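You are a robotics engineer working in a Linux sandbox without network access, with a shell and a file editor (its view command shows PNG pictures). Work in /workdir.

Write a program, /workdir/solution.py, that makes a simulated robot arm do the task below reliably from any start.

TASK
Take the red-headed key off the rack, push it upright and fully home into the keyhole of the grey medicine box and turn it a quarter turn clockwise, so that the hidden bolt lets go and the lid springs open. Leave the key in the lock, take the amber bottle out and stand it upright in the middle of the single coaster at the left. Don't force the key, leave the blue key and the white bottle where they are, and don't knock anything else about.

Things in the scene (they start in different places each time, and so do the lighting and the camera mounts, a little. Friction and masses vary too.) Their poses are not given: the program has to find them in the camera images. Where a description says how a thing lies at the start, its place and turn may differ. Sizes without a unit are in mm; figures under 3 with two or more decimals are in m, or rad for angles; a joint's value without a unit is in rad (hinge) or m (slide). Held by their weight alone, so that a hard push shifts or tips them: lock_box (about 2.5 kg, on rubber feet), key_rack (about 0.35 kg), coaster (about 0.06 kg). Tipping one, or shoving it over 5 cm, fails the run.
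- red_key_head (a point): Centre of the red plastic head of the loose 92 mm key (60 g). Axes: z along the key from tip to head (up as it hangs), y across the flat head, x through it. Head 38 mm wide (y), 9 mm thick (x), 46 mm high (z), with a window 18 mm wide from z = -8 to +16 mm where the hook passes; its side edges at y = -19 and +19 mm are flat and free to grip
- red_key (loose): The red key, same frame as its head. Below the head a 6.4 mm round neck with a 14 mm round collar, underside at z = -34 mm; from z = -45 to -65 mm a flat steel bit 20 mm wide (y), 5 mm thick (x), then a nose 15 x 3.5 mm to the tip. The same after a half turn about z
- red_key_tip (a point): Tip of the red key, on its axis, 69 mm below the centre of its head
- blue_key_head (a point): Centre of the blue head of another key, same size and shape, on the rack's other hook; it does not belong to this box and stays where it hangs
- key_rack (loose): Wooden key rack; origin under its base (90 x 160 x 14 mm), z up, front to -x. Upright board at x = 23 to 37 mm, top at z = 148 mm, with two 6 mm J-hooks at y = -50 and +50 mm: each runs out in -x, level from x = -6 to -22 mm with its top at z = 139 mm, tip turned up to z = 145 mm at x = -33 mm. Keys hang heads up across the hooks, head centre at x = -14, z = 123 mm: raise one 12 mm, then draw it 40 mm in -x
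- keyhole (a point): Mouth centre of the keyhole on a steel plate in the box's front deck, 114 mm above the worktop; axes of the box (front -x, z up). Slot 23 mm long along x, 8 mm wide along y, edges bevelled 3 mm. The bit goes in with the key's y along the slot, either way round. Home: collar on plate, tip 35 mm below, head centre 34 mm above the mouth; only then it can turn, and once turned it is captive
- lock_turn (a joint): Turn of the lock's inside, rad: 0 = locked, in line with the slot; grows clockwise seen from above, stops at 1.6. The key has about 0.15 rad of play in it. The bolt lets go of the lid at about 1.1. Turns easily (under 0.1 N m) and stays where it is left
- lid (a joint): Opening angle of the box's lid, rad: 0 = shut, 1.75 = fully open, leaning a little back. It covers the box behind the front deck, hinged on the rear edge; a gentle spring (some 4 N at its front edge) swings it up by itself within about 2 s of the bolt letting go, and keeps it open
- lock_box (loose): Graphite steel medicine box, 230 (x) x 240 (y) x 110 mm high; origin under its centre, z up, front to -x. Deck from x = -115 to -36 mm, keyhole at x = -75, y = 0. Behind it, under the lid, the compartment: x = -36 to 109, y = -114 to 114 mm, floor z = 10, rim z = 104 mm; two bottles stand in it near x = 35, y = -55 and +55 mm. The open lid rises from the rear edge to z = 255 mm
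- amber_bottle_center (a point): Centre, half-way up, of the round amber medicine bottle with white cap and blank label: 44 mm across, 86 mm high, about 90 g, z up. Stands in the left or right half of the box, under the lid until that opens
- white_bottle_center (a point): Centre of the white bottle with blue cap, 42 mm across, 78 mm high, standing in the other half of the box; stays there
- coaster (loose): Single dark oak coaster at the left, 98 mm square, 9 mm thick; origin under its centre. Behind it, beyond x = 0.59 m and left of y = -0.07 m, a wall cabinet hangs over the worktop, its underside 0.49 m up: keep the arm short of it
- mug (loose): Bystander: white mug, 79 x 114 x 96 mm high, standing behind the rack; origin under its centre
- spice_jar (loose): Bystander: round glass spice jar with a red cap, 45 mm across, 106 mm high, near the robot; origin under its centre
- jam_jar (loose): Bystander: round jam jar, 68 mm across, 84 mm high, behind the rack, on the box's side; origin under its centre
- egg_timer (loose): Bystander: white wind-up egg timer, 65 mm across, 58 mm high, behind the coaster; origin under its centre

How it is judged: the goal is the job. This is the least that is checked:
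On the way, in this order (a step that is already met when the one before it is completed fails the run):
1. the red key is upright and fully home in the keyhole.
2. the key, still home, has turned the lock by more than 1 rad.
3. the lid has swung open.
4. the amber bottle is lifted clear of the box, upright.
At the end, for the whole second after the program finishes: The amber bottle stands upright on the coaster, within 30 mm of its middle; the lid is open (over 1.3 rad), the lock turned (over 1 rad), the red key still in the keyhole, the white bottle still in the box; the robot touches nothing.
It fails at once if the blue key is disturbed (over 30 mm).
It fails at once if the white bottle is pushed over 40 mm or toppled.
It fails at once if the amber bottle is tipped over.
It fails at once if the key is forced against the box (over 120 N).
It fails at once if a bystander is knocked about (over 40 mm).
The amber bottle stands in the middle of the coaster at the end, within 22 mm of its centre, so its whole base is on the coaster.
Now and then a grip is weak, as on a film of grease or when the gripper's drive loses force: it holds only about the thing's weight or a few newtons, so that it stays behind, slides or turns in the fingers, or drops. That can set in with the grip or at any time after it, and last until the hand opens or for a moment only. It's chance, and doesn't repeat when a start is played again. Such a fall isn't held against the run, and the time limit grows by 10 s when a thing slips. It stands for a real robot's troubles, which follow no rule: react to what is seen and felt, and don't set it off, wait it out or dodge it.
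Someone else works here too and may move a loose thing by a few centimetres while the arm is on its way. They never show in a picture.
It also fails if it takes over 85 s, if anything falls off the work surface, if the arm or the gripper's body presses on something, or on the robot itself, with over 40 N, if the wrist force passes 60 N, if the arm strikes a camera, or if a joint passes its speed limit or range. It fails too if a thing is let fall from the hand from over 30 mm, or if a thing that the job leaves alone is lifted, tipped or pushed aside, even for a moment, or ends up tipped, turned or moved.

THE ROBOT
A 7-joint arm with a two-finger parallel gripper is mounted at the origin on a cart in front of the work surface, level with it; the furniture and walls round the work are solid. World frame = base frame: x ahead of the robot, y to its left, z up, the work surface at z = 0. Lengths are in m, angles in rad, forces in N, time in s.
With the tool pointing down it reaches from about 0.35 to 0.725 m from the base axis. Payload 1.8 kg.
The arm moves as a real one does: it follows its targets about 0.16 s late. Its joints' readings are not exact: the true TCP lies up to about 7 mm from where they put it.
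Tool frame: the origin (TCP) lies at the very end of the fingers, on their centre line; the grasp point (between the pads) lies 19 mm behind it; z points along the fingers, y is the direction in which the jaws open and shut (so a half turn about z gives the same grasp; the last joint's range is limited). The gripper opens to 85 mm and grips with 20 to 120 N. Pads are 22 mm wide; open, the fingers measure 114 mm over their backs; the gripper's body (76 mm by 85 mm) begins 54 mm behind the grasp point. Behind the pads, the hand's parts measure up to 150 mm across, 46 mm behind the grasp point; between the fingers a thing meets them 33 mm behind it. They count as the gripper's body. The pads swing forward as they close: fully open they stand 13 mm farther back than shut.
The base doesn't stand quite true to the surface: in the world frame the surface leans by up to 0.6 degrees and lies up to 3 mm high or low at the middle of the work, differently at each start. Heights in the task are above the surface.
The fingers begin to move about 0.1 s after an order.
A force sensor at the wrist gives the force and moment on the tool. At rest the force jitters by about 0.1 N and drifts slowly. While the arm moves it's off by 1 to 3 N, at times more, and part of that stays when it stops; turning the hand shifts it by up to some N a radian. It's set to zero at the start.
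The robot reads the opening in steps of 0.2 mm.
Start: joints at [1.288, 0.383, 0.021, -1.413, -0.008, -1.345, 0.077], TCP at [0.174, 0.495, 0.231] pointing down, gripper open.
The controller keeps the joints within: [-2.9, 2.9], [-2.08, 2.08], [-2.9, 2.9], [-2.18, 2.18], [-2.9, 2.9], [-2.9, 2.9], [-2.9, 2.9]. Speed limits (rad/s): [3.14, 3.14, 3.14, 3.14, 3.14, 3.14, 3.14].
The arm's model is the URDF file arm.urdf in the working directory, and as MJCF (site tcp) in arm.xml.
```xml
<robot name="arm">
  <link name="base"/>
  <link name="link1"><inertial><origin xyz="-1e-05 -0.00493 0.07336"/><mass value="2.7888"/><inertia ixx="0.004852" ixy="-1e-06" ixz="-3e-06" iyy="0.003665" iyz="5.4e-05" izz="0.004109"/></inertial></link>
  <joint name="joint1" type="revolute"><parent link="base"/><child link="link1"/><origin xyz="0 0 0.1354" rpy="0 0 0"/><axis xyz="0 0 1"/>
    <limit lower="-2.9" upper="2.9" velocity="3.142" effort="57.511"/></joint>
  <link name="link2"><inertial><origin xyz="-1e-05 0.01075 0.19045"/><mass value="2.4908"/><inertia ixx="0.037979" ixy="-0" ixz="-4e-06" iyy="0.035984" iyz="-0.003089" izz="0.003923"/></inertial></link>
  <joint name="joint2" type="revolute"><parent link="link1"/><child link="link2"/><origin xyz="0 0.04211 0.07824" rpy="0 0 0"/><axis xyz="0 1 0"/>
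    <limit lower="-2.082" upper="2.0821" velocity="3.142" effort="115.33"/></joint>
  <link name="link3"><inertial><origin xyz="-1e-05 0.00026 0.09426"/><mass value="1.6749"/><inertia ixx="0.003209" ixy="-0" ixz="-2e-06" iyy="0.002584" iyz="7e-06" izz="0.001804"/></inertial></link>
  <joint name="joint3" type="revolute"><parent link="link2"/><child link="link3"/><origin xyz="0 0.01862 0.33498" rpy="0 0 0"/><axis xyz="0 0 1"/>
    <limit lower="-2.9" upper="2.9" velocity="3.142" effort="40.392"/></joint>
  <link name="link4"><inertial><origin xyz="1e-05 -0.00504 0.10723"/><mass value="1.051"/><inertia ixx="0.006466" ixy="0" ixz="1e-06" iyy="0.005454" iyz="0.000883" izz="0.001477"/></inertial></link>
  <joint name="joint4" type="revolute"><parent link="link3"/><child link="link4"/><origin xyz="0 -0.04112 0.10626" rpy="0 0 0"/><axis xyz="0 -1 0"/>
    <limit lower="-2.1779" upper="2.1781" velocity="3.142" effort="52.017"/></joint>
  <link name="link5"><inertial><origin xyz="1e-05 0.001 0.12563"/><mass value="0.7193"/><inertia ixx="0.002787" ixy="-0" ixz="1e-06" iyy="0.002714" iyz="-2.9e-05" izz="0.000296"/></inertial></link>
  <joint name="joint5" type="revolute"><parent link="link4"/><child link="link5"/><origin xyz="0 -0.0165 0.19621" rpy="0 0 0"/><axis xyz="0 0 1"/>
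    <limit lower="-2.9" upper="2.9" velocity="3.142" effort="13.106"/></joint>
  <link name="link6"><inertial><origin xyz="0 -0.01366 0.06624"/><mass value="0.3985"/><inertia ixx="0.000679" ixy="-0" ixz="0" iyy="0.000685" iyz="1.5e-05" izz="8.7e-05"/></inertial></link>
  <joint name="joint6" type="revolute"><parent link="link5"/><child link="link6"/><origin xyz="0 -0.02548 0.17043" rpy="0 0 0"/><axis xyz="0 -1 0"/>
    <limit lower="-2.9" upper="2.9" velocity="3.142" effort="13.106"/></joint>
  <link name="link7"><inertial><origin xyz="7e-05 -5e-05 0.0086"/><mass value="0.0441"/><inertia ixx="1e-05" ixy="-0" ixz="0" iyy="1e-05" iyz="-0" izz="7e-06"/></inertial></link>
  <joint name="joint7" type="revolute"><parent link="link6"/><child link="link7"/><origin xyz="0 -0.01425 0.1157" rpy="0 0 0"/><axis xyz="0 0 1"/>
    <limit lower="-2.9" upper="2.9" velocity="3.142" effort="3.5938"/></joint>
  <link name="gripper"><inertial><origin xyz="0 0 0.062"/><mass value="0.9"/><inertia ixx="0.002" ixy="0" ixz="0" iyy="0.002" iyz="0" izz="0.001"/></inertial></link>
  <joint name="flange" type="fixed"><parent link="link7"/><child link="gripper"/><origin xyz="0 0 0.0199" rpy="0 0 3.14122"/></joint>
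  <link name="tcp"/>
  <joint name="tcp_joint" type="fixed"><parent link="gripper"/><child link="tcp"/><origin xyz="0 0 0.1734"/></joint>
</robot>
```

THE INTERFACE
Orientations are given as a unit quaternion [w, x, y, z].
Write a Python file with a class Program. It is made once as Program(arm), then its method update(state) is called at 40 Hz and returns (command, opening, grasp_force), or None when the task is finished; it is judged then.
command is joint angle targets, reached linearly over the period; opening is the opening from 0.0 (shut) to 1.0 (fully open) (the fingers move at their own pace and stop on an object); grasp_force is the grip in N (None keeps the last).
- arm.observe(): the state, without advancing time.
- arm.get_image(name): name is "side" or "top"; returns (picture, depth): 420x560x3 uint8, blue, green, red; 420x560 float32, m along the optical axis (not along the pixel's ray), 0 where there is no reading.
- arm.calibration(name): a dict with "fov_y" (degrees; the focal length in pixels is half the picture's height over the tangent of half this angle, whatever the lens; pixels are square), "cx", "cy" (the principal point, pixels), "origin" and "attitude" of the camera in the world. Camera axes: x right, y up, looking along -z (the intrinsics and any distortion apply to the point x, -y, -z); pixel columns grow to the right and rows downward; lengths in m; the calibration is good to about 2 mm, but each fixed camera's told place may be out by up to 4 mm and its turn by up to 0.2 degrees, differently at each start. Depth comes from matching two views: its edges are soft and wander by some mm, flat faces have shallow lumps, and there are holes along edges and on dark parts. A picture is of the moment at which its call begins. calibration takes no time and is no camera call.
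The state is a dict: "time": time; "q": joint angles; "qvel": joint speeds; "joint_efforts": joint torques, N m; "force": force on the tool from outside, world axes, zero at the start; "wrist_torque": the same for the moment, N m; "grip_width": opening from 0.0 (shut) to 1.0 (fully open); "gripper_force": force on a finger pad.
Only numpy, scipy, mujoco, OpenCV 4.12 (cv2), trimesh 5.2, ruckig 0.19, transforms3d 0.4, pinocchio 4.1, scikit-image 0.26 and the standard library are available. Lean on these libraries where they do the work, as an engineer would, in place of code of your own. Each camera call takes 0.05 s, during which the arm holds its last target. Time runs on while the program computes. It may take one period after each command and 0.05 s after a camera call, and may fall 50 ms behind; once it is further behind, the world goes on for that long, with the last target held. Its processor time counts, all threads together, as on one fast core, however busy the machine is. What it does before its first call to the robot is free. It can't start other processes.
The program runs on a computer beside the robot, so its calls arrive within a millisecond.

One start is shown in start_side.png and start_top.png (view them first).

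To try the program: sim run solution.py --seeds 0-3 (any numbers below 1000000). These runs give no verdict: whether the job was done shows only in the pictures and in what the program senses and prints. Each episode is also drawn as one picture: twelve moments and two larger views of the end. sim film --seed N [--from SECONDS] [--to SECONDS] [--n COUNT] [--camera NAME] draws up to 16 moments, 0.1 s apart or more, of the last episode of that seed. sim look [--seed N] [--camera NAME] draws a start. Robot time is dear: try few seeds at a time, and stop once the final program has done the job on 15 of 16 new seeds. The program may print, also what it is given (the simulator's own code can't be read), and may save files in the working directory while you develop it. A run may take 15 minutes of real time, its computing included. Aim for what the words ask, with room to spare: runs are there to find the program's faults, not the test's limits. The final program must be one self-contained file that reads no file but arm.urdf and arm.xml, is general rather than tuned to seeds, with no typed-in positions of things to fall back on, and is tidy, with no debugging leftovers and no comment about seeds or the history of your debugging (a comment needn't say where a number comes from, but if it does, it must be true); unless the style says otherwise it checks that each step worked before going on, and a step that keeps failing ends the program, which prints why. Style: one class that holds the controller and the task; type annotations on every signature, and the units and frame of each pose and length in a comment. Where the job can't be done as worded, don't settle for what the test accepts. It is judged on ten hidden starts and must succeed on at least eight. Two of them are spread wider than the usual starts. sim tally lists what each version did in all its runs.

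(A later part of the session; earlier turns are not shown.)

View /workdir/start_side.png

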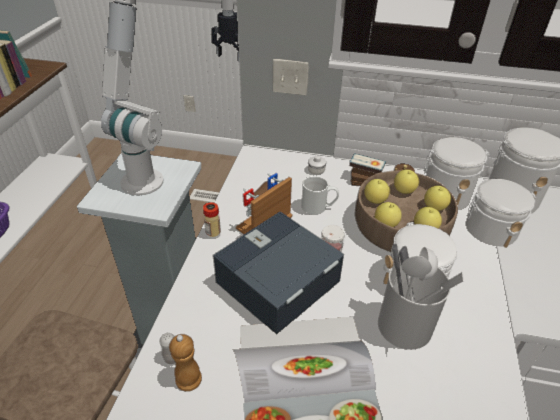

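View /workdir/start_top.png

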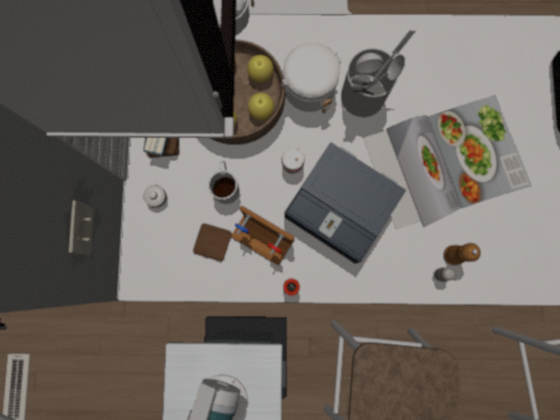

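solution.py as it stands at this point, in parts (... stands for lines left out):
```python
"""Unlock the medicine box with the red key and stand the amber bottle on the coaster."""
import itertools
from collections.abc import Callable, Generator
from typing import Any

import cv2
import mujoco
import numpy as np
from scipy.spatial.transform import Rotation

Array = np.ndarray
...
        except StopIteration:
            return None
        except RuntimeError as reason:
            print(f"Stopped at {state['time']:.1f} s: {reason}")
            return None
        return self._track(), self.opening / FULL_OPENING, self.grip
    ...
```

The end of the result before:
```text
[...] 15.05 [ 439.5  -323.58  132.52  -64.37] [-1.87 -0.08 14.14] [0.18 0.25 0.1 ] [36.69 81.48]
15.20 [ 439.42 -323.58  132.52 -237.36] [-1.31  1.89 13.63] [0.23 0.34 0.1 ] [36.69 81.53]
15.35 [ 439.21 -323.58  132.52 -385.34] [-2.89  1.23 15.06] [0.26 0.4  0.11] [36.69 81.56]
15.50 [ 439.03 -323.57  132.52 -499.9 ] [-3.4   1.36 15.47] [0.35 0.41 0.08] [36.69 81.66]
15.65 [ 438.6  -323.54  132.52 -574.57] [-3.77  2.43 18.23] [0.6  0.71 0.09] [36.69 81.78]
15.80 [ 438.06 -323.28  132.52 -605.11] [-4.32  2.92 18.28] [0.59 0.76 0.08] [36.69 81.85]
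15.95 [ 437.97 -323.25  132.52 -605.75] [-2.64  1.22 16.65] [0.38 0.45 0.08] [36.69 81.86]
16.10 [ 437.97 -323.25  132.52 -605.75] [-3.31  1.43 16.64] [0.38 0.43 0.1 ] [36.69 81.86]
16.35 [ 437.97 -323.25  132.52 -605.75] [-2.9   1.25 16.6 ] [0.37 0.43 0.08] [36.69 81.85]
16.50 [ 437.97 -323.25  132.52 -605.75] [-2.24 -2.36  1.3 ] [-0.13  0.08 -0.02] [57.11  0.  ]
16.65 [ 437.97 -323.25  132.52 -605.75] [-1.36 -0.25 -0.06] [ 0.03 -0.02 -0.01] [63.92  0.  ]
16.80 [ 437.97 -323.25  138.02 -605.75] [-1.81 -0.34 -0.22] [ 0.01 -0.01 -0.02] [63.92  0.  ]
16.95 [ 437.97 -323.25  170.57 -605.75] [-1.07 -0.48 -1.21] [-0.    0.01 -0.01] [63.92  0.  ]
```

```bash
cd /workdir; cat > solution.py <<'E'
"""Unlock the medicine box with the red key and stand the amber bottle on the coaster.

Units are m, rad, N and s unless a comment says otherwise.

The bench frame is the world frame levelled so that the worktop is z = 0. A pose is
[x, y, z, yaw, pitch, roll] in the bench frame, turned as Rz(yaw) Ry(pitch) Rx(roll).
The hand frame lies at the TCP with z up the hand, away from the fingertips, and y across the
jaws, so an unturned hand points straight down. The box frame used here lies at the keyhole's mouth.
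"""
import itertools
from collections.abc import Callable, Generator, Sequence
from typing import Any

import cv2
import mujoco
import numpy as np
from scipy.optimize import minimize
from scipy.spatial.distance import cdist
from scipy.spatial.transform import Rotation

Array = np.ndarray
View = dict[str, Any]  # a camera's calibration in the bench frame, with a picture, depth and cloud
Steps = Generator[None, None, Any]  # yields once per control period


def cuboid(x: Sequence[float], y: Sequence[float], z: Sequence[float]) -> Array:
    """All points (m) of the grid with the given coordinates (mm)."""
    return np.array(list(itertools.product(x, y, z)), float) / 1000


def upright(xy: Sequence[float], z: float, yaw: float) -> Array:
    """Bench pose without pitch or roll."""
    return np.array([xy[0], xy[1], z, yaw, 0.0, 0.0])


def attitude(pose: Array) -> Array:
    """Rotation matrix from a pose's frame to the bench frame."""
    return Rotation.from_euler("ZYX", pose[3:]).as_matrix()


def place(pose: Array, points: Array | Sequence[float]) -> Array:
    """Points (m) from a pose's frame to the bench frame."""
    return pose[:3] + np.asarray(points) @ attitude(pose).T


def local(pose: Array, points: Array) -> Array:
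    """Points (m) from the bench frame to a pose's frame."""
    return (points - pose[:3]) @ attitude(pose)


def shifted(pose: Array, x: float = 0.0, y: float = 0.0, z: float = 0.0, yaw: float = 0.0) -> Array:
    """A pose moved level along its own heading (x) and across it (y), lifted (z) and turned."""
    cos, sin = np.cos(pose[3]), np.sin(pose[3])
    return pose + [cos * x - sin * y, sin * x + cos * y, z, yaw, 0.0, 0.0]


def nearest(angle: float, to: float, period: float = np.pi) -> float:
    """The angle, give or take whole periods, that is closest to another."""
    return angle - period * round((angle - to) / period)


PERIOD = 0.025  # s, one control step
ATTEMPTS = 7  # per stage

# Heights above the worktop, m.
BOX_TOP = 0.110
BOX_FLOOR = 0.010
MOUTH = 0.114
COASTER_TOP = 0.009
KEY_HANGING = 0.123  # centre of the head
KEY_HOME = 0.148  # centre of the head
TRAVEL = 0.25  # TCP height at which a held thing clears the box, its key and the rack

# Lengths, m.
FULL_OPENING = 0.085
WORK_OPENING = 0.064
KEY_WIDTH = 0.038
KEY_INSERTION = 0.035
BOTTLE_WIDTH = 0.044
BOTTLE_HEIGHT = 0.086
BOTTLE_GRIP = 0.047  # TCP above the bottle's base
SENSOR_LEVER = 0.21  # force sensor to a held key's bit

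# Angles, rad.
KEY_TURN = 1.62  # a quarter turn and part of the play, short of the lock's stop
BOTTLE_LEAN = 0.14  # the hand leans to the right, which keeps the wrist off the wall by the coaster

# A hold is the key head's x and z (m) and its pitch (rad) in the hand frame.
SQUARE_HOLD = np.array([0.0, 0.014, 0.0])
# Offsets (m) across and along the slot, tried in turn when the key meets the plate.
SEARCH = 0.001 * np.array([(0, 0), (4, 0), (-4, 0), (0, 0), (0, 5), (0, -5), (0, 0), (8, 0), (-8, 0)])

# Hand poses, bench frame.
ROUND_THE_WALL = upright((0.10, 0.24), 0.32, 1.0)
LOOKOUT = upright((0.33, -0.04), 0.27, 0.0)  # the arm hides none of the work from either camera
SHOW_FINGER = upright((0.37, -0.05), 0.19, 0.0)

# Shapes, each in its own frame (given in mm, held in m).
BOX = cuboid((-40, 190), (-120, 120), (-110, -4))
PLATE = cuboid((-30, 30), (-20, 20), (0,))
RIM = np.vstack([cuboid((39, 184), range(-114, 115, 6), (-4,)), cuboid(range(39, 185, 5), (-114, 114), (-10,))])
RACK = np.vstack([cuboid((-45, 45), (-80, 80), (0, 14)), cuboid((23, 37), (-80, 80), (148,))])
HEAD_TOP = cuboid((-4, 4), (-18, 18), (20,))
HEAD_BARS = np.array([cuboid((-4.5, 4.5), y, z) for y, z in (
    ((-19, -9), (-21, 21)), ((9, 19), (-21, 21)), ((-17, 17), (16, 23)), ((-17, 17), (-23, -8)))])
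FINGER_BACK = cuboid((-6.5, 6.5), (-11,), (5.5, 20))  # the black back of a shut finger
FINGER_ON_KEY = np.array([cuboid((-11, 11), (18, 30), (1, 40)),  # pad and link of the finger at +y
                          np.vstack([cuboid((-11, 11), (18, 33), (36,)), cuboid((-16, 16), (14, 52), (62,))])])
# Underside of the hand at WORK_OPENING.
HAND = np.vstack([cuboid((-11, 0, 11), (-42, -33, 33, 42), (3,)), cuboid((-11, 0, 11), (-47, 47), (25,)),
                  cuboid((-13, 0, 13), (-56, 56), (42,)), cuboid((-15, 0, 15), (-65, -50, 50, 65), (55,)),
                  cuboid((-38, 38), range(-28, 29, 14), (73,)), cuboid(range(-28, 29, 14), (-42, 42), (73,))])


class Program:
    """The arm's controller and the task. A step that goes wrong raises RuntimeError."""

    def __init__(self, arm: Any) -> None:
        self.model = mujoco.MjModel.from_xml_path("arm.xml")
        self.data = mujoco.MjData(self.model)
        self.arm = arm
        self.state = arm.observe()
        self.cameras = {name: self._camera(arm.calibration(name)) for name in ("top", "side")}
        self.first: dict[str, View] = {}  # the views at the start
        self.surveyed: dict[str, View] = {}  # the views in which things were last located

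        # Bench frame to the frame of the joint readings: attitudes, points, origin (m).
        self.bench_turn, self.bench_map, self.bench_origin = np.eye(3), np.eye(3), np.zeros(3)
        self.joints = self.state["q"].copy()  # rad, last command
        self.target = self._hand()  # bench pose of the hand
        self.opening, self.grip = FULL_OPENING, 40.0  # m, N
        self.zero = np.zeros(6)  # wrist force (N) and moment (N m) out of contact

        self.keyhole, self.rack = np.zeros(6), np.zeros(6)  # bench poses
        self.lid_open = False
        self.hold: Array | None = None  # None while the key isn't in the hand
        self.search = itertools.cycle(SEARCH)
        self.script = self._job()

    def update(self, state: dict[str, Any]) -> tuple[Array, float, float] | None:
        """Advance the task by one control period."""
        self.state = state
        try:
            next(self.script)
        except StopIteration:
            return None
        except RuntimeError as reason:
            print(f"Stopped at {state['time']:.1f} s: {reason}")
            return None
        return self._track(), self.opening / FULL_OPENING, self.grip

    def dbg(self, *a, **k): pass

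    # ------------------------------------------------------------------ the task

    def _job(self) -> Steps:
        self._level_cameras()
        self.opening = 0.0
        yield from self._move(ROUND_THE_WALL, LOOKOUT)
        yield from self._persist("calibrate the hand", self._calibrate_hand)
        yield from self._persist("unlock the box", self._unlock)
        yield from self._persist("move the bottle", self._deliver_bottle)
        print(f"Done at {self.state['time']:.1f} s: the box is open and the amber bottle stands on the coaster")

    def _persist(self, aim: str, stage: Callable[[], Steps]) -> Steps:
        """Look afresh and run a stage, until it reports that its aim is met."""
        reason = "the result isn't as it should be"
        for _ in range(ATTEMPTS):
            try:
                yield from self._survey()
                if (yield from stage()):
                    return
            except RuntimeError as trouble:
                reason = str(trouble)
                print(f"{self.state['time']:.1f} s: {reason}")
                self.dbg("trouble", shot="trouble")
        yield from self._withdraw()
        raise RuntimeError(f"could not {aim}: {reason}")

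    def _withdraw(self) -> Steps:
        """Rise clear of the work and go to the lookout."""
        if self.hold is not None and not self._holding(KEY_WIDTH):
            self.hold = None
            yield from self._jaws(WORK_OPENING)
        if np.abs(self.target - LOOKOUT).max() > 0.02:
            yield from self._move(shifted(self.target, z=max(0.0, TRAVEL - self.target[2])), LOOKOUT)

    def _survey(self) -> Steps:
        """Locate the box and the rack from the lookout."""
        yield from self._withdraw()
        yield from self._wait(0.25)
        self.surveyed = {name: self._look(name) for name in self.cameras}
        self.keyhole, self.lid_open = self._find_keyhole(self.surveyed["top"])
        self.rack = self._find_rack(self.surveyed["top"])
        self.dbg("survey", self.keyhole[:4], self.lid_open, self.rack[:4], shot="look")

    def _calibrate_hand(self) -> Steps:
        """Match the joint readings to the cameras: height by touching the lid, x and y by sight."""
        lid = shifted(self.keyhole, x=0.08, z=BOX_TOP - MOUTH)
        yield from self._move(shifted(lid, z=0.09), shifted(lid, z=0.02))
        yield from self._tare()
        if not (yield from self._press(BOX_TOP - 0.025, 6.0, 0.02)):
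            raise RuntimeError("the fingertips didn't meet the lid")
        self.dbg("touch", self._hand()[2] - BOX_TOP, self._load())
        self._correct_hand(np.eye(3), np.array([0.0, 0.0, BOX_TOP - self._hand()[2]]))
        yield from self._move(shifted(self.target, z=0.03))
        believed, seen = [], []  # bench x + iy of the TCP, m
        for spot in (shifted(self.keyhole, z=0.12), SHOW_FINGER):
            spot = upright(spot[:2], spot[2], self._facing_side_camera(spot))
            yield from self._move(spot)
            yield from self._wait(0.55)
            hand = self._hand()
            believed.append(complex(*hand[:2]))
            seen.append(complex(*self._find_finger(self._look("side"), hand)[:2]))
            self.dbg("finger", np.round(seen[-1] - believed[-1], 4), shot="cal")
        scale = (seen[1] - seen[0]) / (believed[1] - believed[0])
        if abs(scale - 1) > 0.04:
            raise RuntimeError("the two sightings of the finger disagree")
        offset = seen[0] - scale * believed[0]
        self._correct_hand(np.array([[scale.real, -scale.imag, 0], [scale.imag, scale.real, 0], [0, 0, 1]]),
                           np.array([offset.real, offset.imag, 0.0]))
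        self.opening = WORK_OPENING
        return True

    def _unlock(self) -> Steps:
        """Bring the key on from wherever it is; True once it has been turned and the lid is open."""
        if self.hold is None:
            top = self.surveyed["top"]
            if (key := self._find_key_in_lock(top)) is not None:
                if self.lid_open and self.keyhole[3] + np.pi / 2 - key[3] > 1.35:
                    return True
                yield from self._regrip_in_lock(key)
                yield from self._turn_key()
                return False
            if (key := self._find_hanging_key(top)) is not None:
                yield from self._unhook_key(key)
            else:
                key = self._find_fallen_key(top)
                if abs(nearest(key[3] - self.keyhole[3] + np.pi / 2, 0, 2 * np.pi)) > 0.5 or key[2] < BOX_TOP:
                    yield from self._lay_key_on_lid(key)
                    return False
                yield from self._lift_key_from_lid(key)
        seated = yield from self._insert_key()
        if seated and np.all(np.abs(self.hold - SQUARE_HOLD) < (0.008, 0.008, 0.1)):
            yield from self._turn_key()
        else:
            yield from self._release()
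        return False

    def _unhook_key(self, key: Array) -> Steps:
        """Grip the hanging key (bench pose) by its edges, raise it and draw it off the hook."""
        grasp = self._hand_for(key, SQUARE_HOLD)
        yield from self._move(shifted(grasp, z=0.12), shifted(grasp, z=0.06))
        yield from self._tare()
        if self._wood_moved("side", self.rack, 0.15):
            raise RuntimeError("the rack has been moved")
        yield from self._reach_down(grasp)
        yield from self._grasp(KEY_WIDTH, 80.0)
        lifted = shifted(grasp, z=0.013)
        yield from self._move(lifted, speed=0.03)
        yield from self._tare()
        drawn = yield from self._move(shifted(lifted, x=-0.035), speed=0.025,
                                      until=lambda: self._moment() > 0.17 or not self._holding(KEY_WIDTH))
        if not drawn:
            if self._holding(KEY_WIDTH):
                yield from self._move(lifted, speed=0.05)
                yield from self._move(shifted(grasp, z=0.006), speed=0.05)
            yield from self._release()
            raise RuntimeError("the key stayed on its hook")
        self.hold = SQUARE_HOLD.copy()
        yield from self._carry(KEY_WIDTH, shifted(lifted, x=-0.045), shifted(lifted, x=-0.045, z=0.09))

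    def _insert_key(self) -> Steps:
        """Put the held key into the slot; True if it was felt to press home."""
        home = upright(self.keyhole[:2], KEY_HOME, self.keyhole[3] + np.pi / 2)
        shown = upright(home[:2], KEY_HOME + 0.08, self._facing_side_camera(home) + 0.75)
        yield from self._carry(KEY_WIDTH, self._hand_for(shown, self.hold))
        for attempt in range(3):
            yield from self._tare()
            view = self._look("side")
            if self._box_moved(view):
                raise RuntimeError("the box has been moved")
            self.hold = self._measure_hold(view)
            across, along = next(self.search)
            seat = self._hand_for(shifted(home, across, along), self.hold)
            self.dbg("hold", self.hold, "try", across, along, shot="hold")
            yield from self._carry(KEY_WIDTH, shifted(seat, z=KEY_INSERTION + 0.009), speed=0.1)
            yield from self._tare()
            pressed = yield from self._press(seat[2] - 0.010, 12.0, 0.025, KEY_WIDTH)
            self.dbg("pressed", pressed, self._hand() - seat, self._load(), shot="home")
            if not self._holding(KEY_WIDTH):
                raise RuntimeError("the key slipped out of the fingers")
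            self.hold = self._measure_hold(self._look("side"))
            height = self._held_key(self._hand(), self.hold)[2] - KEY_HOME
            self.dbg("height", height, self.hold)
            if height < 0.012:
                return pressed and height < 0.005
            yield from self._carry(KEY_WIDTH, shifted(self.target, z=KEY_INSERTION + 0.02 - height), speed=0.1)
        raise RuntimeError("the key doesn't find the slot")

    def _regrip_in_lock(self, key: Array) -> Steps:
        """Take the key that stands in the lock (bench pose) squarely and press it home."""
        grasp = self._hand_for(key, SQUARE_HOLD)
        yield from self._move(shifted(grasp, z=0.12), shifted(grasp, z=0.06))
        yield from self._tare()
        if self._box_moved(self._look("side")):
            raise RuntimeError("the box has been moved")
        yield from self._reach_down(shifted(grasp, z=0.002))
        yield from self._grasp(KEY_WIDTH, 80.0)
        self.hold = SQUARE_HOLD.copy()
        if not (yield from self._press(grasp[2] - 0.010, 10.0, 0.02, KEY_WIDTH)):
            yield from self._release()
            raise RuntimeError("the key slides in the fingers")

    def _turn_key(self) -> Steps:
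        """Turn the seated key clockwise about its own axis, yielding to the lock, and let go."""
        sweep = self.keyhole[3] + np.pi / 2 - KEY_TURN - self.target[3]
        blocked = False
        for step in np.diff(sweep * (1 - np.cos(np.linspace(0, np.pi, 100))) / 2):
            self.target = self._hand_for(shifted(self._held_key(self.target, self.hold), yaw=step), self.hold)
            self._comply(6.0, 0.008)
            if blocked := abs(self._load()[5]) > 0.5:
                self.target[3] = self._hand()[3]
                break
            yield
        yield from self._wait(0.25)
        self.dbg("turned", blocked, self._load(), self._width(), shot="turned")
        yield from self._release()
        if blocked:
            raise RuntimeError("the key resists turning")

    def _lay_key_on_lid(self, key: Array) -> Steps:
        """Move a fallen key (bench pose) onto the lid, head to the right, where it can be taken aslant."""
        yaw = nearest(key[3], np.arctan2(key[1], key[0]))
        goal_yaw = self.keyhole[3] - np.pi / 2 + yaw - key[3]
        goal_yaw = nearest(goal_yaw, self.keyhole[3], 2 * np.pi)
        centre = place(key, [0, 0, -0.004])[:2]
        grasps = [np.array([*centre, key[2], yaw, pitch, roll])
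                  for pitch in (0, -0.3, 0.3, -0.6, 0.6) for roll in (0, -0.15, 0.15)]
        grasp = self._roomiest(grasps, key[2] + 0.012, 0.03)
        yield from self._grasp_flat_key(grasp)
        spot = shifted(self.keyhole, x=0.085)
        goal = np.array([*spot[:2], BOX_TOP, goal_yaw, *grasp[4:]])
        self.hold = SQUARE_HOLD.copy()
        yield from self._carry(KEY_WIDTH, shifted(self.target, z=0.2 - self.target[2]),
                               shifted(goal, z=0.09), shifted(goal, z=0.03))
        yield from self._tare()
        yield from self._press(BOX_TOP - 0.01, 4.0, 0.025)
        yield from self._release()

    def _lift_key_from_lid(self, key: Array) -> Steps:
        """Take the key lying on the lid (bench pose) at 45 degrees, so that the hand can bring it upright."""
        grasp = np.array([*place(key, [0, 0, -0.004])[:2], key[2] + 0.004,
                          nearest(key[3] + np.pi, self.keyhole[3] + np.pi / 2, 2 * np.pi), -np.pi / 4, 0.0])
        yield from self._grasp_flat_key(grasp)
        head = local(self._hand(), key[:3])
        self.hold = np.array([head[0], head[2], -key[4] - grasp[4]])
        yield from self._carry(KEY_WIDTH, shifted(self.target, z=0.11))

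    def _grasp_flat_key(self, grasp: Array) -> Steps:
        """Feel for the surface beside a lying key, near the given hand pose, and grip the key's edges."""
        yield from self._move(shifted(grasp, z=TRAVEL - grasp[2]), shifted(grasp, z=0.025))
        yield from self._tare()
        if not (yield from self._press(grasp[2] - 0.025, 5.0, 0.02)):
            raise RuntimeError("the fingertips met no surface beside the key")
        closing_advance = attitude(grasp)[:, 2] * 0.005  # m, the pads swing forward as they close
        self.target[2] = self._hand()[2] + closing_advance[2] + 0.001
        yield from self._wait(0.3)
        self.dbg("flat", self._hand() - grasp, shot="flat")
        yield from self._grasp(KEY_WIDTH, 100.0)

    def _deliver_bottle(self) -> Steps:
        """Carry the amber bottle to the coaster; True once it is seen standing in the middle."""
        if not self.lid_open:
            raise RuntimeError("the lid isn't open")
        base = self._find_bottle(self.surveyed["top"])
        coaster = self._find_coaster(self.surveyed["top"])
        self.dbg("bottle", base, local(self.keyhole, base), "coaster", coaster[:2], base - coaster[:3])
        if np.linalg.norm(base - coaster[:3]) < 0.012:
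            return True
        yield from self._pick_bottle(base)
        yield from self._place_bottle()
        return False

    def _pick_bottle(self, base: Array) -> Steps:
        """Grip the bottle whose base is at the given bench point and lift it clear."""
        heading = np.arctan2(base[1], base[0])
        grasps = [np.array([*base[:2], base[2] + BOTTLE_GRIP, heading + turn, -BOTTLE_LEAN, 0.0])
                  for turn in np.arange(2.3, -0.8, -0.15)]
        grasp = self._roomiest([shifted(each, x=0.0025) for each in grasps], base[2] + 0.02, 0.036)
        yield from self._move(shifted(grasp, z=TRAVEL + 0.01 - grasp[2]), shifted(grasp, z=0.085))
        yield from self._tare()
        if self._box_moved(self._look("side")):
            raise RuntimeError("the box has been moved")
        yield from self._reach_down(grasp)
        yield from self._grasp(BOTTLE_WIDTH, 60.0)
        self.dbg("bottle grip", self._width(), self._load(), shot="bgrip")
        yield from self._carry(BOTTLE_WIDTH, shifted(grasp, z=TRAVEL - grasp[2]), speed=0.15)

    def _place_bottle(self) -> Steps:
        """Stand the held bottle on the coaster, which is located on the way and checked on arrival."""
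        wayside = np.array([0.42, -0.14, TRAVEL, np.pi / 2, -BOTTLE_LEAN, 0.0])  # hand pose beside the rack
        for _ in range(3):
            yield from self._carry(BOTTLE_WIDTH, wayside)
            self.surveyed["top"] = self._look("top")
            coaster = self._find_coaster(self.surveyed["top"])
            spot = shifted(np.array([*coaster[:2], COASTER_TOP + BOTTLE_GRIP, *wayside[3:]]), x=0.0025)
            yield from self._carry(BOTTLE_WIDTH, shifted(spot, z=TRAVEL - spot[2]))
            yield from self._wait(0.2)
            self.dbg("above", shot="above")
            if not self._wood_moved("top", coaster, 0.025):
                break
        yield from self._carry(BOTTLE_WIDTH, shifted(spot, z=0.035), speed=0.15)
        yield from self._tare()
        pressed = yield from self._press(spot[2] - 0.008, 4.0, 0.025)
        self.dbg("placed", pressed, self._hand() - spot, self._load(), shot="placed")
        yield from self._release()
        yield from self._move(shifted(self.target, z=0.06), speed=0.1)

    # ------------------------------------------------------------------ handling

    @staticmethod
    def _held_key(hand: Array, hold: Array) -> Array:
        """Bench pose of the key for a bench pose of the hand."""
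        return np.array([*place(hand, [hold[0], 0.0, hold[1]]), hand[3], hand[4] + hold[2], hand[5]])

    @staticmethod
    def _hand_for(key: Array, hold: Array) -> Array:
        """Bench pose of the hand for a bench pose of the key."""
        hand = key - [0, 0, 0, 0, hold[2], 0]
        hand[:3] = place(hand, [-hold[0], 0.0, -hold[1]])
        return hand

    def _roomiest(self, grasps: list[Array], floor: float, own_radius: float) -> Array:
        """The hand pose with most room, earlier ones preferred.

        Obstacles are what the top camera sees above the floor height (m), outside the gripped
        thing's own radius (m), and the rim of the open box.
        """
        points = self.surveyed["top"]["cloud"][::2, ::2].reshape(-1, 3)
        if self.lid_open:
            points = np.vstack([points, place(self.keyhole, RIM)])
        away = np.linalg.norm(points[:, :2] - grasps[0][:2], axis=1)
        points = points[(away > own_radius) & (away < 0.14) & (points[:, 2] > floor) & (points[:, 2] < 0.18)]
        rooms = []
        for grasp in grasps:
            hand = place(grasp, HAND)
            gaps = np.maximum(cdist(hand[:, :2], points[:, :2]), hand[:, 2:] - points[:, 2])
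            rooms.append(gaps.min(initial=0.015))
        best = int(np.argmax(np.array(rooms) - 1e-4 * np.arange(len(rooms))))
        self.dbg("room", (np.array(rooms) * 1000).round(), best)
        if rooms[best] < 0.004:
            raise RuntimeError("there is no room for the hand to grip")
        return grasps[best]

    def _reach_down(self, grasp: Array) -> Steps:
        """Lower the open hand to a bench pose, giving up at a touch."""
        if not (yield from self._move(grasp, speed=0.05, until=lambda: self._load()[2] > 5 or self._moment() > 0.35)):
            self.target = shifted(self._hand(), z=0.003)
            raise RuntimeError("the open hand touched something")
        yield from self._wait(0.15)

    def _grasp(self, width: float, force: float) -> Steps:
        """Close on a thing of the given width (m) with the given force (N)."""
        yield from self._jaws(width - 0.012, force)
        self.dbg("grasp", self._width(), self.state["gripper_force"], self._load())
        if not self._holding(width) or self.state["gripper_force"] < force / 2:
            yield from self._release()
            raise RuntimeError("the grip is empty or weak")

    def _carry(self, width: float, *poses: Array, speed: float = 0.22) -> Steps:
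        """Move through bench poses with a thing of the given width (m), stopping if it is lost."""
        if not (yield from self._move(*poses, speed=speed, until=lambda: not self._holding(width))):
            yield from self._release()
            raise RuntimeError("the load slipped out of the fingers")

    def _release(self) -> Steps:
        self.hold = None
        yield from self._jaws(WORK_OPENING)

    def _width(self) -> float:
        """Opening of the jaws, m."""
        return self.state["grip_width"] * FULL_OPENING

    def _holding(self, width: float) -> bool:
        return abs(self._width() - width) < 0.007

    def _jaws(self, opening: float, force: float = 40.0) -> Steps:
        """Order an opening (m) and wait until the fingers have stopped."""
        self.opening, self.grip = opening, force
        widths = []
        while len(widths) < 14 or (np.ptp(widths[-6:]) > 0.0003 and len(widths) < 80):
            widths.append(self._width())
            yield

    # ------------------------------------------------------------------ the controller

    def _forward(self, joints: Array) -> tuple[Array, Array]:
        """The hand's position (m) and rotation matrix in the frame of the joint readings."""
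        self.data.qpos[:] = joints
        mujoco.mj_kinematics(self.model, self.data)
        return self.data.site_xpos[0].copy(), self.data.site_xmat[0].reshape(3, 3) * [1, -1, -1]

    def _hand(self) -> Array:
        """Measured bench pose of the hand."""
        position, turn = self._forward(self.state["q"])
        angles = Rotation.from_matrix(self.bench_turn.T @ turn).as_euler("ZYX")
        return np.r_[np.linalg.solve(self.bench_map, position - self.bench_origin), angles]

    def _correct_hand(self, matrix: Array, offset: Array) -> None:
        """Take the hand to be at matrix @ p + offset (bench, m) where it was thought to be at p."""
        self.bench_map = self.bench_map @ np.linalg.inv(matrix)
        self.bench_origin = self.bench_origin - self.bench_map @ offset
        self.target[:3] = matrix @ self.target[:3] + offset

    def _track(self) -> Array:
        """Joint command (rad) for the target pose: damped least squares, elbow up, speed limited."""
        goal = self.bench_map @ self.target[:3] + self.bench_origin
        goal_turn = self.bench_turn @ attitude(self.target)
        joints, jacobian = self.joints.copy(), np.zeros((6, 7))
        for _ in range(3):
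            position, turn = self._forward(joints)
            mujoco.mj_comPos(self.model, self.data)
            mujoco.mj_jacSite(self.model, self.data, jacobian[:3], jacobian[3:], 0)
            error = np.r_[goal - position, Rotation.from_matrix(goal_turn @ turn.T).as_rotvec()]
            inverse = jacobian.T @ np.linalg.inv(jacobian @ jacobian.T + 1e-5 * np.eye(6))
            posture = -0.1 * joints[2] * np.eye(7)[2]
            joints += posture + inverse @ (error - jacobian @ posture)
        step = np.clip(joints, *(0.985 * self.model.jnt_range.T)) - self.joints
        self.joints = self.joints + step / max(1.0, np.abs(step).max() / (2.2 * PERIOD))
        return self.joints

    def _wait(self, seconds: float) -> Steps:
        for _ in range(round(seconds / PERIOD)):
            yield

    def _move(self, *poses: Array, speed: float = 0.25, until: Callable[[], bool] | None = None) -> Steps:
        """Blend minimum-jerk legs through bench poses at a mean speed (m/s); False if stopped early."""
        origin = self.target.copy()
        legs = np.diff([origin, *poses], axis=0)
        lengths, turns = np.linalg.norm(legs[:, :3], axis=1), np.linalg.norm(legs[:, 3:], axis=1)
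        spans = 0.1 + np.max([lengths / speed, np.sqrt(lengths / 0.3), turns / 1.1], axis=0)
        starts = np.r_[0, np.cumsum(spans[:-1] - 0.45 * np.minimum(spans[:-1], spans[1:]))]
        for time in np.arange(PERIOD, starts[-1] + spans[-1] + PERIOD, PERIOD):
            if until and until():
                return False
            phase = np.clip((time - starts) / spans, 0, 1)
            self.target = origin + (phase**3 * (10 - 15 * phase + 6 * phase**2)) @ legs
            yield
        return True

    def _tare(self) -> Steps:
        """Let the arm settle and zero the force sensor."""
        yield from self._wait(0.3)
        readings = []
        for _ in range(6):
            readings.append(np.r_[self.state["force"], self.state["wrist_torque"]])
            yield
        self.zero = np.mean(readings, axis=0)

    def _load(self) -> Array:
        """Force (N) and moment (N m) on the hand since the last tare, world axes."""
        return np.r_[self.state["force"], self.state["wrist_torque"]] - self.zero

    def _moment(self) -> float:
        """Bending moment on the wrist (N m): a far quieter sign of a sideways push than the force."""
        return float(np.linalg.norm(self._load()[3:5]))

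    def _comply(self, force: float, speed: float) -> None:
        """One step of admittance: seek a downward force (N) at up to a speed (m/s), yield sideways."""
        load = self._load()
        if np.abs(self.target[4:]).max() < 0.1:
            side, slack = np.array([-load[4], load[3]]) / SENSOR_LEVER, 0.7
        else:
            side, slack = load[:2], 2.0
        self.target[:2] += 0.002 * PERIOD * (side - np.clip(side, -slack, slack))
        self.target[2] -= speed * PERIOD * np.clip(1 - load[2] / force, -1, 1)

    def _press(self, floor: float, force: float, speed: float, width: float | None = None) -> Steps:
        """Go down until a force (N) holds; False at the floor height (m) or if a held width (m) is lost."""
        pressed = 0
        for _ in range(240):
            pressed = pressed + 1 if self._load()[2] > 0.7 * force else 0
            if pressed > 10:
                return True
            if (self.target[2] < floor and not pressed) or (width and not self._holding(width)):
                break
            self._comply(force, speed / 3 if pressed else speed)
            yield
        return False

    # ------------------------------------------------------------------ finding things

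    def _find_keyhole(self, top: View) -> tuple[Array, bool]:
        """Bench pose of the keyhole, and whether the lid is open."""
        value = top["image"].max(2)
        level = self._morph(np.abs(top["cloud"][..., 2] - BOX_TOP) < 0.012, 5, 7)
        centre, size, yaw = self._rectangle(top, level, BOX_TOP, [(0.23, 0.24), (0.079, 0.24)], 0.04, "box")
        shut = size[0] > 0.15
        yaws = nearest(yaw, 0, np.pi / 2) + np.pi / 2 * np.arange(-1, 2) if shut else [yaw]
        guesses = [shifted(upright(centre, MOUTH, each), x=-0.075 * shut) for each in yaws]
        keyhole, score = max((self._fit(top, value, PLATE, guess, 5.0) for guess in guesses), key=lambda fit: fit[1])
        if score < 8:
            raise RuntimeError("can't see the keyhole's plate")
        keyhole[3] = self._fit(top, -value, BOX, keyhole, 2.0, 0.06)[0][3]
        lid = np.abs(local(keyhole, top["cloud"][::2, ::2]) - [0.205, 0.0, 0.11]) < [0.04, 0.12, 0.04]
        return self._fit(top, value, PLATE, keyhole, 2.0)[0], bool(not shut and lid.all(2).sum() > 20)

    def _find_rack(self, top: View) -> Array:
        """Bench pose of the rack."""
        board = self._morph(self._wood(top) & (np.abs(top["cloud"][..., 2] - 0.145) < 0.02), 7, 1)
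        centre, _, yaw = self._rectangle(top, board, 0.148, [(0.014, 0.16)], 0.035, "key rack")
        warmth = top["image"][..., 2] - top["image"][..., 0]
        return self._fit(top, warmth, RACK, shifted(upright(centre, 0.0, yaw), x=-0.03), 5.0, 0.12)[0]

    def _find_coaster(self, top: View) -> Array:
        """Bench pose of the middle of the coaster's top."""
        mask = (self._wood(top) & (np.abs(top["cloud"][..., 2] - COASTER_TOP) < 0.012)).astype(np.uint8)
        rack = cv2.convexHull(self._project(top, place(self.rack, 1.05 * RACK)).round().astype(np.int32))
        mask = self._morph(cv2.fillConvexPoly(mask, rack, 0), 3, 3)
        centre, _, yaw = self._rectangle(top, mask, COASTER_TOP, [(0.092, 0.092)], 0.022, "coaster")
        return upright(centre, COASTER_TOP, yaw)

    def _find_hanging_key(self, top: View) -> Array | None:
        """Bench pose of the red key, if it hangs on a hook."""
        red = self._redness(top)
        hooks = [shifted(self.rack, -0.014, y, KEY_HANGING) for y in (-0.05, 0.05)]
        key, score = max((self._fit(top, red, HEAD_TOP, hook, 5.0) for hook in hooks), key=lambda fit: fit[1])
        column, row = self._project(top, shifted(key, z=0.02)[:3]).round().astype(int)
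        high = (top["cloud"][row - 4:row + 5, column - 6:column + 7, 2] > 0.1) & (red[row - 4:row + 5, column - 6:column + 7] > 40)
        self.dbg("hanging", local(self.rack, key[:3]), score, high.sum())
        return key if score > 20 and high.sum() > 3 else None

    def _find_key_in_lock(self, top: View) -> Array | None:
        """Bench pose of the red key, if it stands in the lock."""
        guess = upright(self.keyhole[:2], KEY_HOME, self.keyhole[3] + np.pi / 4)
        key, score = self._fit(top, self._redness(top), HEAD_TOP, guess, 3.0, 1.0, 41)
        self.dbg("in lock", key[:2] - guess[:2], self.keyhole[3] + np.pi / 2 - key[3], score)
        return upright(guess[:2], KEY_HOME, key[3]) if score > 30 else None

    def _find_fallen_key(self, top: View) -> Array:
        """Bench pose of the red key lying on its face; its yaw points from tip to head."""
        red = self._redness(top) > 40
        fits = []
        for pixels in self._blobs(self._morph(red, 3, 1), 60):
            z = np.nanmedian(top["cloud"][pixels[:, 1], pixels[:, 0], 2]) - 0.004
            if not -0.01 < z < 0.135:
                continue
            centre = self._at_height(top, pixels.mean(0), z)
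            if np.linalg.norm(local(self.keyhole, centre)[:2] - [0.075, 0], np.inf) > 0.125 and z > 0.07:
                continue  # the spice jar's cap
            starts = [(*centre[:2], yaw) for yaw in np.arange(-np.pi, np.pi, np.pi / 12)]

            def lying(guess: Array, z: float = z) -> Array:
                return np.array([*guess[:2], z, guess[2], np.pi / 2, 0.0])

            best, misfit = self._match_head(top, lying, starts, (0.003, 0.003, 0.1))
            fits.append((misfit, lying(best)))
        self.dbg("fallen", fits)
        if not fits or min(misfit for misfit, _ in fits) > 0.35:
            raise RuntimeError("can't see the red key lying anywhere")
        return min(fits, key=lambda fit: fit[0])[1]

    def _measure_hold(self, side: View) -> Array:
        """How the key now sits in the fingers."""
        hand = self._hand()
        nearer = np.sign(local(hand, side["origin"])[1])
        finger = place(hand, FINGER_ON_KEY * [1, nearer, 1])
        down = attitude(hand)[2]  # the vertical, in the hand frame
        starts = [self.hold + [drop * down[0], drop * down[2], pitch]
                  for drop in np.arange(-0.028, 0.02, 0.004) for pitch in (-0.3, 0.0, 0.3)]
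        hold, misfit = self._match_head(
            side, lambda guess: self._held_key(hand, guess), starts, (0.002, 0.002, 0.05), finger,
            lambda guess: 0.01 * np.hypot((guess[0] - self.hold[0]) / 0.004, (guess[2] - self.hold[2]) / 0.05))
        self.dbg("measure", hold, misfit)
        if misfit > 0.6:
            raise RuntimeError("can't make out the key in the fingers")
        return hold

    def _find_bottle(self, top: View) -> Array:
        """Bench point of the base of the standing amber bottle, found by its white cap."""
        image, cloud = top["image"], top["cloud"]
        inside = (np.abs(local(self.keyhole, cloud)[..., :2] - [0.075, 0.0]) < 0.12).all(2)
        new = inside | (cloud[..., 2] - self.first["top"]["cloud"][..., 2] > 0.05)
        white = (image.min(2) > 0.72 * image.max(2)) & (image.min(2) > 0.45 * top["white"])
        for support in (BOX_FLOOR, 0.0, BOX_TOP):
            z = support + BOTTLE_HEIGHT
            cap = self._morph(new & white & (np.abs(cloud[..., 2] - z) < 0.007), 5, 5)
            for pixels in self._blobs(cap, 90):
                centre, size, _ = self._enclose(self._at_height(top, pixels, z))
                self.dbg("cap", support, centre, size)
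                if size[0] > 0.026 and size[1] < 0.052:
                    rim = 0.0215 * np.array([(np.cos(a), np.sin(a), 0) for a in np.arange(24) * np.pi / 12])
                    found, _ = self._fit(top, image.min(2), rim, upright(centre, z, 0.0), 2.5)
                    return np.array([*found[:2], support])
        raise RuntimeError("can't see the amber bottle standing anywhere")

    def _find_finger(self, side: View, hand: Array) -> Array:
        """Bench point of the TCP of the shut hand, given its believed pose and true height."""
        back = place(hand, FINGER_BACK)
        dark = -np.minimum(side["image"].max(2), 0.55 * side["white"])
        shift, score = self._snap(side, dark, back, 7.0, FINGER_BACK[:, 2] > 0.01)
        self.dbg("finger score", score)
        if score < 12:
            raise RuntimeError("can't make out the fingertip")
        end = back[FINGER_BACK[:, 2] < 0.01].mean(0)
        return hand[:3] + self._at_height(side, self._project(side, end) + shift, end[2]) - end

    def _facing_side_camera(self, pose: Array) -> float:
        """Hand yaw at a bench pose that turns a finger's back to the side camera."""
        x, y, _ = self.cameras["side"]["origin"] - pose[:3]
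        return float(np.arctan2(y, x) + np.pi / 2)

    def _box_moved(self, side: View) -> bool:
        """Whether the side camera now sees past parts of the box; the arm can only hide them."""
        before = self.surveyed["side"]
        body = (np.abs(local(self.keyhole, before["cloud"]) - [0.075, 0.0, -0.03]) < [0.125, 0.13, 0.04]).all(2)
        gone = self._morph(body & (side["depth"] > before["depth"] + 0.02), 1, 3)
        self.dbg("box gone", gone.sum())
        return bool(gone.sum() > 30)

    def _wood_moved(self, name: str, pose: Array, height: float) -> bool:
        """Whether a camera shows a change in the wooden thing of a height (m) at a bench pose."""
        before, now = self.surveyed[name], self._look(name)
        masks = [self._wood(view) & (np.abs(view["cloud"] - [*pose[:2], height / 2]) < [0.13, 0.13, height / 2 + 0.01]).all(2)
                 for view in (before, now)]
        came = masks[1] & ~self._wood(before) & ~(before["depth"] < now["depth"] - 0.03)
        went = masks[0] & ~self._wood(now) & (now["depth"] > before["depth"] - 0.02)
        changed = self._morph(came | went, 1, 3)
        self.dbg("wood changed", changed.sum())
        return bool(changed.sum() > 25)

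    # ------------------------------------------------------------------ cameras

    @staticmethod
    def _camera(told: dict[str, Any]) -> View:
        """A pinhole camera: focal length and centre in pixels, origin in m, rays of unit depth."""
        focal = 210 / np.tan(np.radians(told["fov_y"]) / 2)
        centre = np.array([told["cx"], told["cy"]])
        pixels = np.dstack(np.meshgrid(np.arange(560), np.arange(420)))
        return {"focal": focal, "centre": centre, "origin": np.array(told["origin"]),
                "turn": Rotation.from_quat(told["attitude"], scalar_first=True).as_matrix() * [1, -1, -1],
                "rays": np.dstack([(pixels - centre) / focal, np.ones((420, 560))]).astype(np.float32)}

    def _look(self, name: str) -> View:
        """The mean of two pictures; depth (m) is NaN where there is no reading."""
        images, depths = map(np.array, zip(*(self.arm.get_image(name) for _ in range(2))))
        depth = np.where(depths.min(0) > 0, depths.mean(0), np.float32("nan"))
        return self._with_cloud({**self.cameras[name], "image": images.mean(0, dtype=np.float32), "depth": depth})

    @staticmethod
    def _with_cloud(view: View) -> View:
        """The view with each pixel's bench point (m)."""
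        seen = view["rays"] * view["depth"][..., None]
        return {**view, "cloud": seen @ view["turn"].T.astype(np.float32) + view["origin"].astype(np.float32)}

    def _level_cameras(self) -> None:
        """Set up the bench frame: level both cameras on the worktop and match them at the keyhole."""
        middle = np.array([0.45, -0.1, 0.0])  # of the arm's workspace, m
        turns, origins = [], []
        for name, camera in self.cameras.items():
            view = self._look(name)
            points = view["cloud"][::2, ::2].reshape(-1, 3) - middle
            near = (np.abs(points - [0.1, -0.1, 0.0]) < [0.27, 0.48, 0.025]).all(1)
            rows, heights = np.c_[points[near, :2], np.ones(near.sum())], points[near, 2]
            plane = np.array([0.0, 0.0, np.median(heights)])
            for band in (0.01, 0.005, 0.004, 0.003, 0.003):
                on = np.abs(rows @ plane - heights) < band
                plane = np.linalg.lstsq(rows[on], heights[on], rcond=None)[0]
            turns.append(Rotation.from_rotvec([plane[1], -plane[0], 0.0]))
            origins.append(middle + [0.0, 0.0, plane[2]] - turns[-1].apply(middle))
            camera["origin"] = turns[-1].inv().apply(camera["origin"] - origins[-1])
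            camera["turn"] = turns[-1].inv().as_matrix() @ camera["turn"]
            camera["white"] = float(np.median(view["image"][::2, ::2].max(2).ravel()[near]))
            self.first[name] = self._with_cloud({**view, **camera})
        self.bench_turn = self.bench_map = Rotation.concatenate(turns).mean().as_matrix()
        self.bench_origin = np.mean(origins, axis=0)
        self.target = self._hand()
        keyhole, _ = self._find_keyhole(self.first["top"])
        side = self.first["side"]
        seen, score = self._fit(side, side["image"].max(2), PLATE, keyhole, 8.0)
        self.dbg("register", (keyhole - seen)[:2], score)
        if score < 12:
            raise RuntimeError("the side camera can't see the keyhole's plate")
        self.cameras["side"]["origin"] = side["origin"] + (keyhole - seen)[:3]

    @staticmethod
    def _project(view: View, points: Array) -> Array:
        """Pixels (column, row) of bench points."""
        seen = (points - view["origin"]) @ view["turn"]
        return seen[..., :2] / seen[..., 2:] * view["focal"] + view["centre"]

    @staticmethod
    def _at_height(view: View, pixels: Array, z: float) -> Array:
        """Bench points at which the pixels' rays cross a height (m)."""
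        rays = (pixels - view["centre"]) / view["focal"] @ view["turn"][:, :2].T + view["turn"][:, 2]
        return view["origin"] + rays * (z - view["origin"][2]) / rays[..., 2:]

    @staticmethod
    def _redness(view: View) -> Array:
        """Grey levels of pure red; about zero on wood and on anything grey."""
        blue, green, red = cv2.split(view["image"])
        return np.clip(np.minimum(red - 2 * green + blue, red - blue), 0, None)

    @staticmethod
    def _wood(view: View) -> Array:
        """Mask of brown pixels, lit or in shadow."""
        blue, green, red = cv2.split(view["image"])
        return np.minimum(red - green, 2 * (green - blue)) > 0.17 * (red + 10)

    @staticmethod
    def _morph(mask: Array, fill: int, trim: int) -> Array:
        """Close gaps narrower than `fill` pixels, then drop parts narrower than `trim`."""
        closed = cv2.morphologyEx(mask.astype(np.uint8), cv2.MORPH_CLOSE, np.ones((fill, fill)))
        return cv2.morphologyEx(closed, cv2.MORPH_OPEN, np.ones((trim, trim)))

    @staticmethod
    def _blobs(mask: Array, least: int) -> list[Array]:
        """Pixels (column, row) of each connected part with at least so many."""
        count, labels, stats, _ = cv2.connectedComponentsWithStats(mask)
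        return [np.argwhere(labels == i)[:, ::-1] for i in range(1, count) if stats[i, cv2.CC_STAT_AREA] >= least]

    @staticmethod
    def _enclose(points: Array) -> tuple[Array, Array, float]:
        """Centre (m), short and long side (m) and short side's yaw of the rectangle round bench points."""
        centre, size, angle = cv2.minAreaRect((1000 * points[:, :2]).astype(np.float32))
        yaw = np.radians(angle) + (np.pi / 2 if size[0] > size[1] else 0.0)
        return np.array(centre) / 1000, np.sort(size) / 1000, nearest(yaw, 0.0)

    def _rectangle(self, view: View, mask: Array, z: float, sizes: list[tuple[float, float]],
                   slack: float, name: str) -> tuple[Array, Array, float]:
        """The part of a mask at a height (m) that is nearest to one of the sizes (m), within a slack (m)."""
        found = [self._enclose(self._at_height(view, pixels, z)) for pixels in self._blobs(mask, 80)]
        errors = [np.abs(size - np.array(sizes)).max(1).min() for _, size, _ in found]
        if min(errors, default=np.inf) > slack:
            raise RuntimeError(f"can't see the {name}")
        return found[int(np.argmin(errors))]

    def _snap(self, view: View, channel: Array, corners: Array, reach: float,
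              inner: Array | None = None) -> tuple[Array, float]:
        """Shift (pixels, within reach) that best lays the outline of bench points round a bright patch.

        Also gives the mean contrast across the outline. Edges between two `inner` corners are skipped.
        """
        pixels = self._project(view, corners)
        hull = cv2.convexHull(pixels.astype(np.float32), returnPoints=False).ravel()
        points, normals = [], []
        for a, b in zip(hull, np.roll(hull, -1)):
            if inner is None or not (inner[a] and inner[b]):
                edge = pixels[b] - pixels[a]
                length = np.linalg.norm(edge)
                count = int(np.clip(length, 1, 16))
                points.extend(pixels[a] + np.outer((np.arange(count) + 0.5) / count, edge))
                normals.extend([np.array([edge[1], -edge[0]]) / length] * count)
        probes = [np.array(points) + side * np.array(normals) for side in (-0.7, 0.7)]
        shift, contrast = np.zeros(2), 0.0
        for span, step in ((reach, 0.5), (0.5, 0.1)):
            ticks = np.arange(-span, span + step / 2, step)
            shifts = shift + np.dstack(np.meshgrid(ticks, ticks)).reshape(-1, 1, 2)
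            inside, outside = (cv2.remap(channel, (probe + shifts).astype(np.float32), None, cv2.INTER_CUBIC)
                               for probe in probes)
            scores = (inside - outside).mean(1)
            shift, contrast = shifts[scores.argmax(), 0], float(scores.max())
        return shift, contrast

    def _fit(self, view: View, channel: Array, shape: Array, pose: Array, reach: float,
             swing: float = 0.0, steps: int = 17) -> tuple[Array, float]:
        """Refine a shape's bench pose by its outline, within a reach (pixels) and a swing in yaw (rad)."""
        poses = [shifted(pose, yaw=yaw) for yaw in np.linspace(-swing, swing, steps if swing else 1)]
        fits = [(*self._snap(view, channel, place(each, shape), reach), each) for each in poses]
        shift, contrast, best = max(fits, key=lambda fit: fit[1])
        best[:3] = self._at_height(view, self._project(view, best[:3]) + shift, best[2])
        return best, contrast

    def _match_head(self, view: View, pose_of: Callable[[Array], Array], starts: Sequence[Sequence[float]],
                    steps: Sequence[float], cover: Array | None = None,
                    penalty: Callable[[Array], float] = lambda guess: 0.0) -> tuple[Array, float]:
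        """Parameters whose key pose, when drawn, best matches the red pixels, and the share that doesn't.

        `cover` holds convex parts (bench points) that stand between the camera and the key.
        """
        size, zoom = 48, 4
        corner = self._project(view, pose_of(np.mean(starts, axis=0))[:3]).round().astype(int) - size // 2

        def crop(channel: Array) -> Array:
            return cv2.getRectSubPix(channel, (size, size), tuple(corner + (size - 1) / 2))

        def draw(parts: Array) -> Array:
            canvas = np.zeros((size * zoom, size * zoom), np.uint8)
            for part in (self._project(view, parts) - corner + 0.5) * zoom - 0.5:
                cv2.fillConvexPoly(canvas, cv2.convexHull((16 * part).round().astype(np.int32)), 255, cv2.LINE_8, 4)
            small = cv2.resize(canvas, (size, size), interpolation=cv2.INTER_AREA)
            return cv2.GaussianBlur(small.astype(np.float32) / 255, (3, 3), 0.6)

        red, weight = crop(self._redness(view)), np.ones((size, size), np.float32)
        if cover is not None:
            red_behind = cv2.dilate(crop(self._redness(self.surveyed["side"])), np.ones((3, 3))) > 25
            weight = (1 - draw(cover)) * ~red_behind
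        strong = red[(red > 25) & (weight > 0.5)]
        if strong.size < 8:
            return np.array(starts[0]), 1.0
        red = np.clip((red - 5) / (np.median(strong) - 5), 0, 1)

        def misfit(guess: Array) -> float:
            drawn = draw(place(pose_of(guess), HEAD_BARS))
            return float((weight * (drawn - red) ** 2).sum() / (weight * red).sum()) + penalty(guess)

        start = min(np.array(starts), key=misfit)
        result = minimize(misfit, start, method="Nelder-Mead", options={
            "initial_simplex": start + np.vstack([np.zeros(3), np.diag(steps)]), "maxfev": 110})
        return result.x, float(result.fun)
E
cat > off2.py <<'E'
import pickle,numpy as np,time,glob,solution as S,cv2
np.set_printoptions(precision=4, suppress=True, linewidth=200)
def load(f):
    d=pickle.load(open(f,'rb')); p=S.Program.__new__(S.Program); p.dbg=lambda *a,**k:print('   ',*a); V={}
    px=np.dstack(np.meshgrid(np.arange(560), np.arange(420)))
    for n,c in d['cams'].items():
        c['rays']=np.dstack([(px-c['centre'])/c['focal'],np.ones((420,560))]).astype('f4'); c.setdefault('white',165. if n=='top' else 218.)
        V[n]=p._with_cloud({**c,'image':d[n][0].astype('f4'),'depth':np.where(d[n][1]>0,d[n][1],np.float32('nan'))})
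    p.cameras=d['cams']; vars(p).update(d['vars']); p._hand=lambda:d['hand'].copy(); p.surveyed=V; p.first=V
    return p,V
if __name__=='__main__':
  for t in('1278','7034','1500'):
    _,V0=load(f'out/{t}_01_look.pkl')
    for f in sorted(glob.glob(f'out/{t}*pkl')):
        p,V=load(f); print(f); t0=time.process_time()
        if any(k in f for k in('high','over','home')):
            p.surveyed=V0; p.hold=S.SQUARE_HOLD; p._measure_hold(V['side']); p._box_moved(V['side'])
        if 'hover' in f: p.surveyed=V0; p._look=lambda n:V[n]; p._wood_moved('side',p.rack,.15)
        if 'look' in f: p._find_hanging_key(V['top']); p._find_key_in_lock(V['top']); print(p._find_keyhole(V['top']),p._find_coaster(V['top']))
        if 'open' in f:
            p.first=V0; print(p.keyhole); p.keyhole,p.lid_open=p._find_keyhole(V['top']); print(p.keyhole,p.lid_open); p._find_key_in_lock(V['top']);p._find_hanging_key(V['top']); b=p._find_bottle(V['top']); print(S.local(p.keyhole,b))
            h=np.arctan2(b[1],b[0]); print(p._roomiest([np.array([*b[:2],b[2]+.047,h+t,-.14,0]) for t in np.arange(2.3,-.8,-.15)],.03,.036))
        print('    t',round(time.process_time()-t0,3))
E
python3 off2.py
```

```text
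out/1278_00_cal.pkl
    t 0.0
out/1278_01_look.pkl
    hanging [-0.0165  0.0463  0.123 ] 58.19382858276367 46
    in lock [0.0012 0.0055] 0.38539816339744815 0.7405469417572021
(array([ 0.458 , -0.3003,  0.114 , -0.595 ,  0.    ,  0.    ]), False) [ 0.417   0.2001  0.009  -0.2138  0.      0.    ]
    t 0.115
out/1278_02_hover.pkl
    measure [-0.    -0.014 -0.3  ] 1.0
Traceback (most recent call last):
  File "/workdir/off2.py", line 17, in <module>
    p.surveyed=V0; p.hold=S.SQUARE_HOLD; p._measure_hold(V['side']); p._box_moved(V['side'])
                                         ~~~~~~~~~~~~~~~^^^^^^^^^^^
  File "/workdir/solution.py", line 677, in _measure_hold
    raise RuntimeError("can't make out the key in the fingers")
RuntimeError: can't make out the key in the fingers
```

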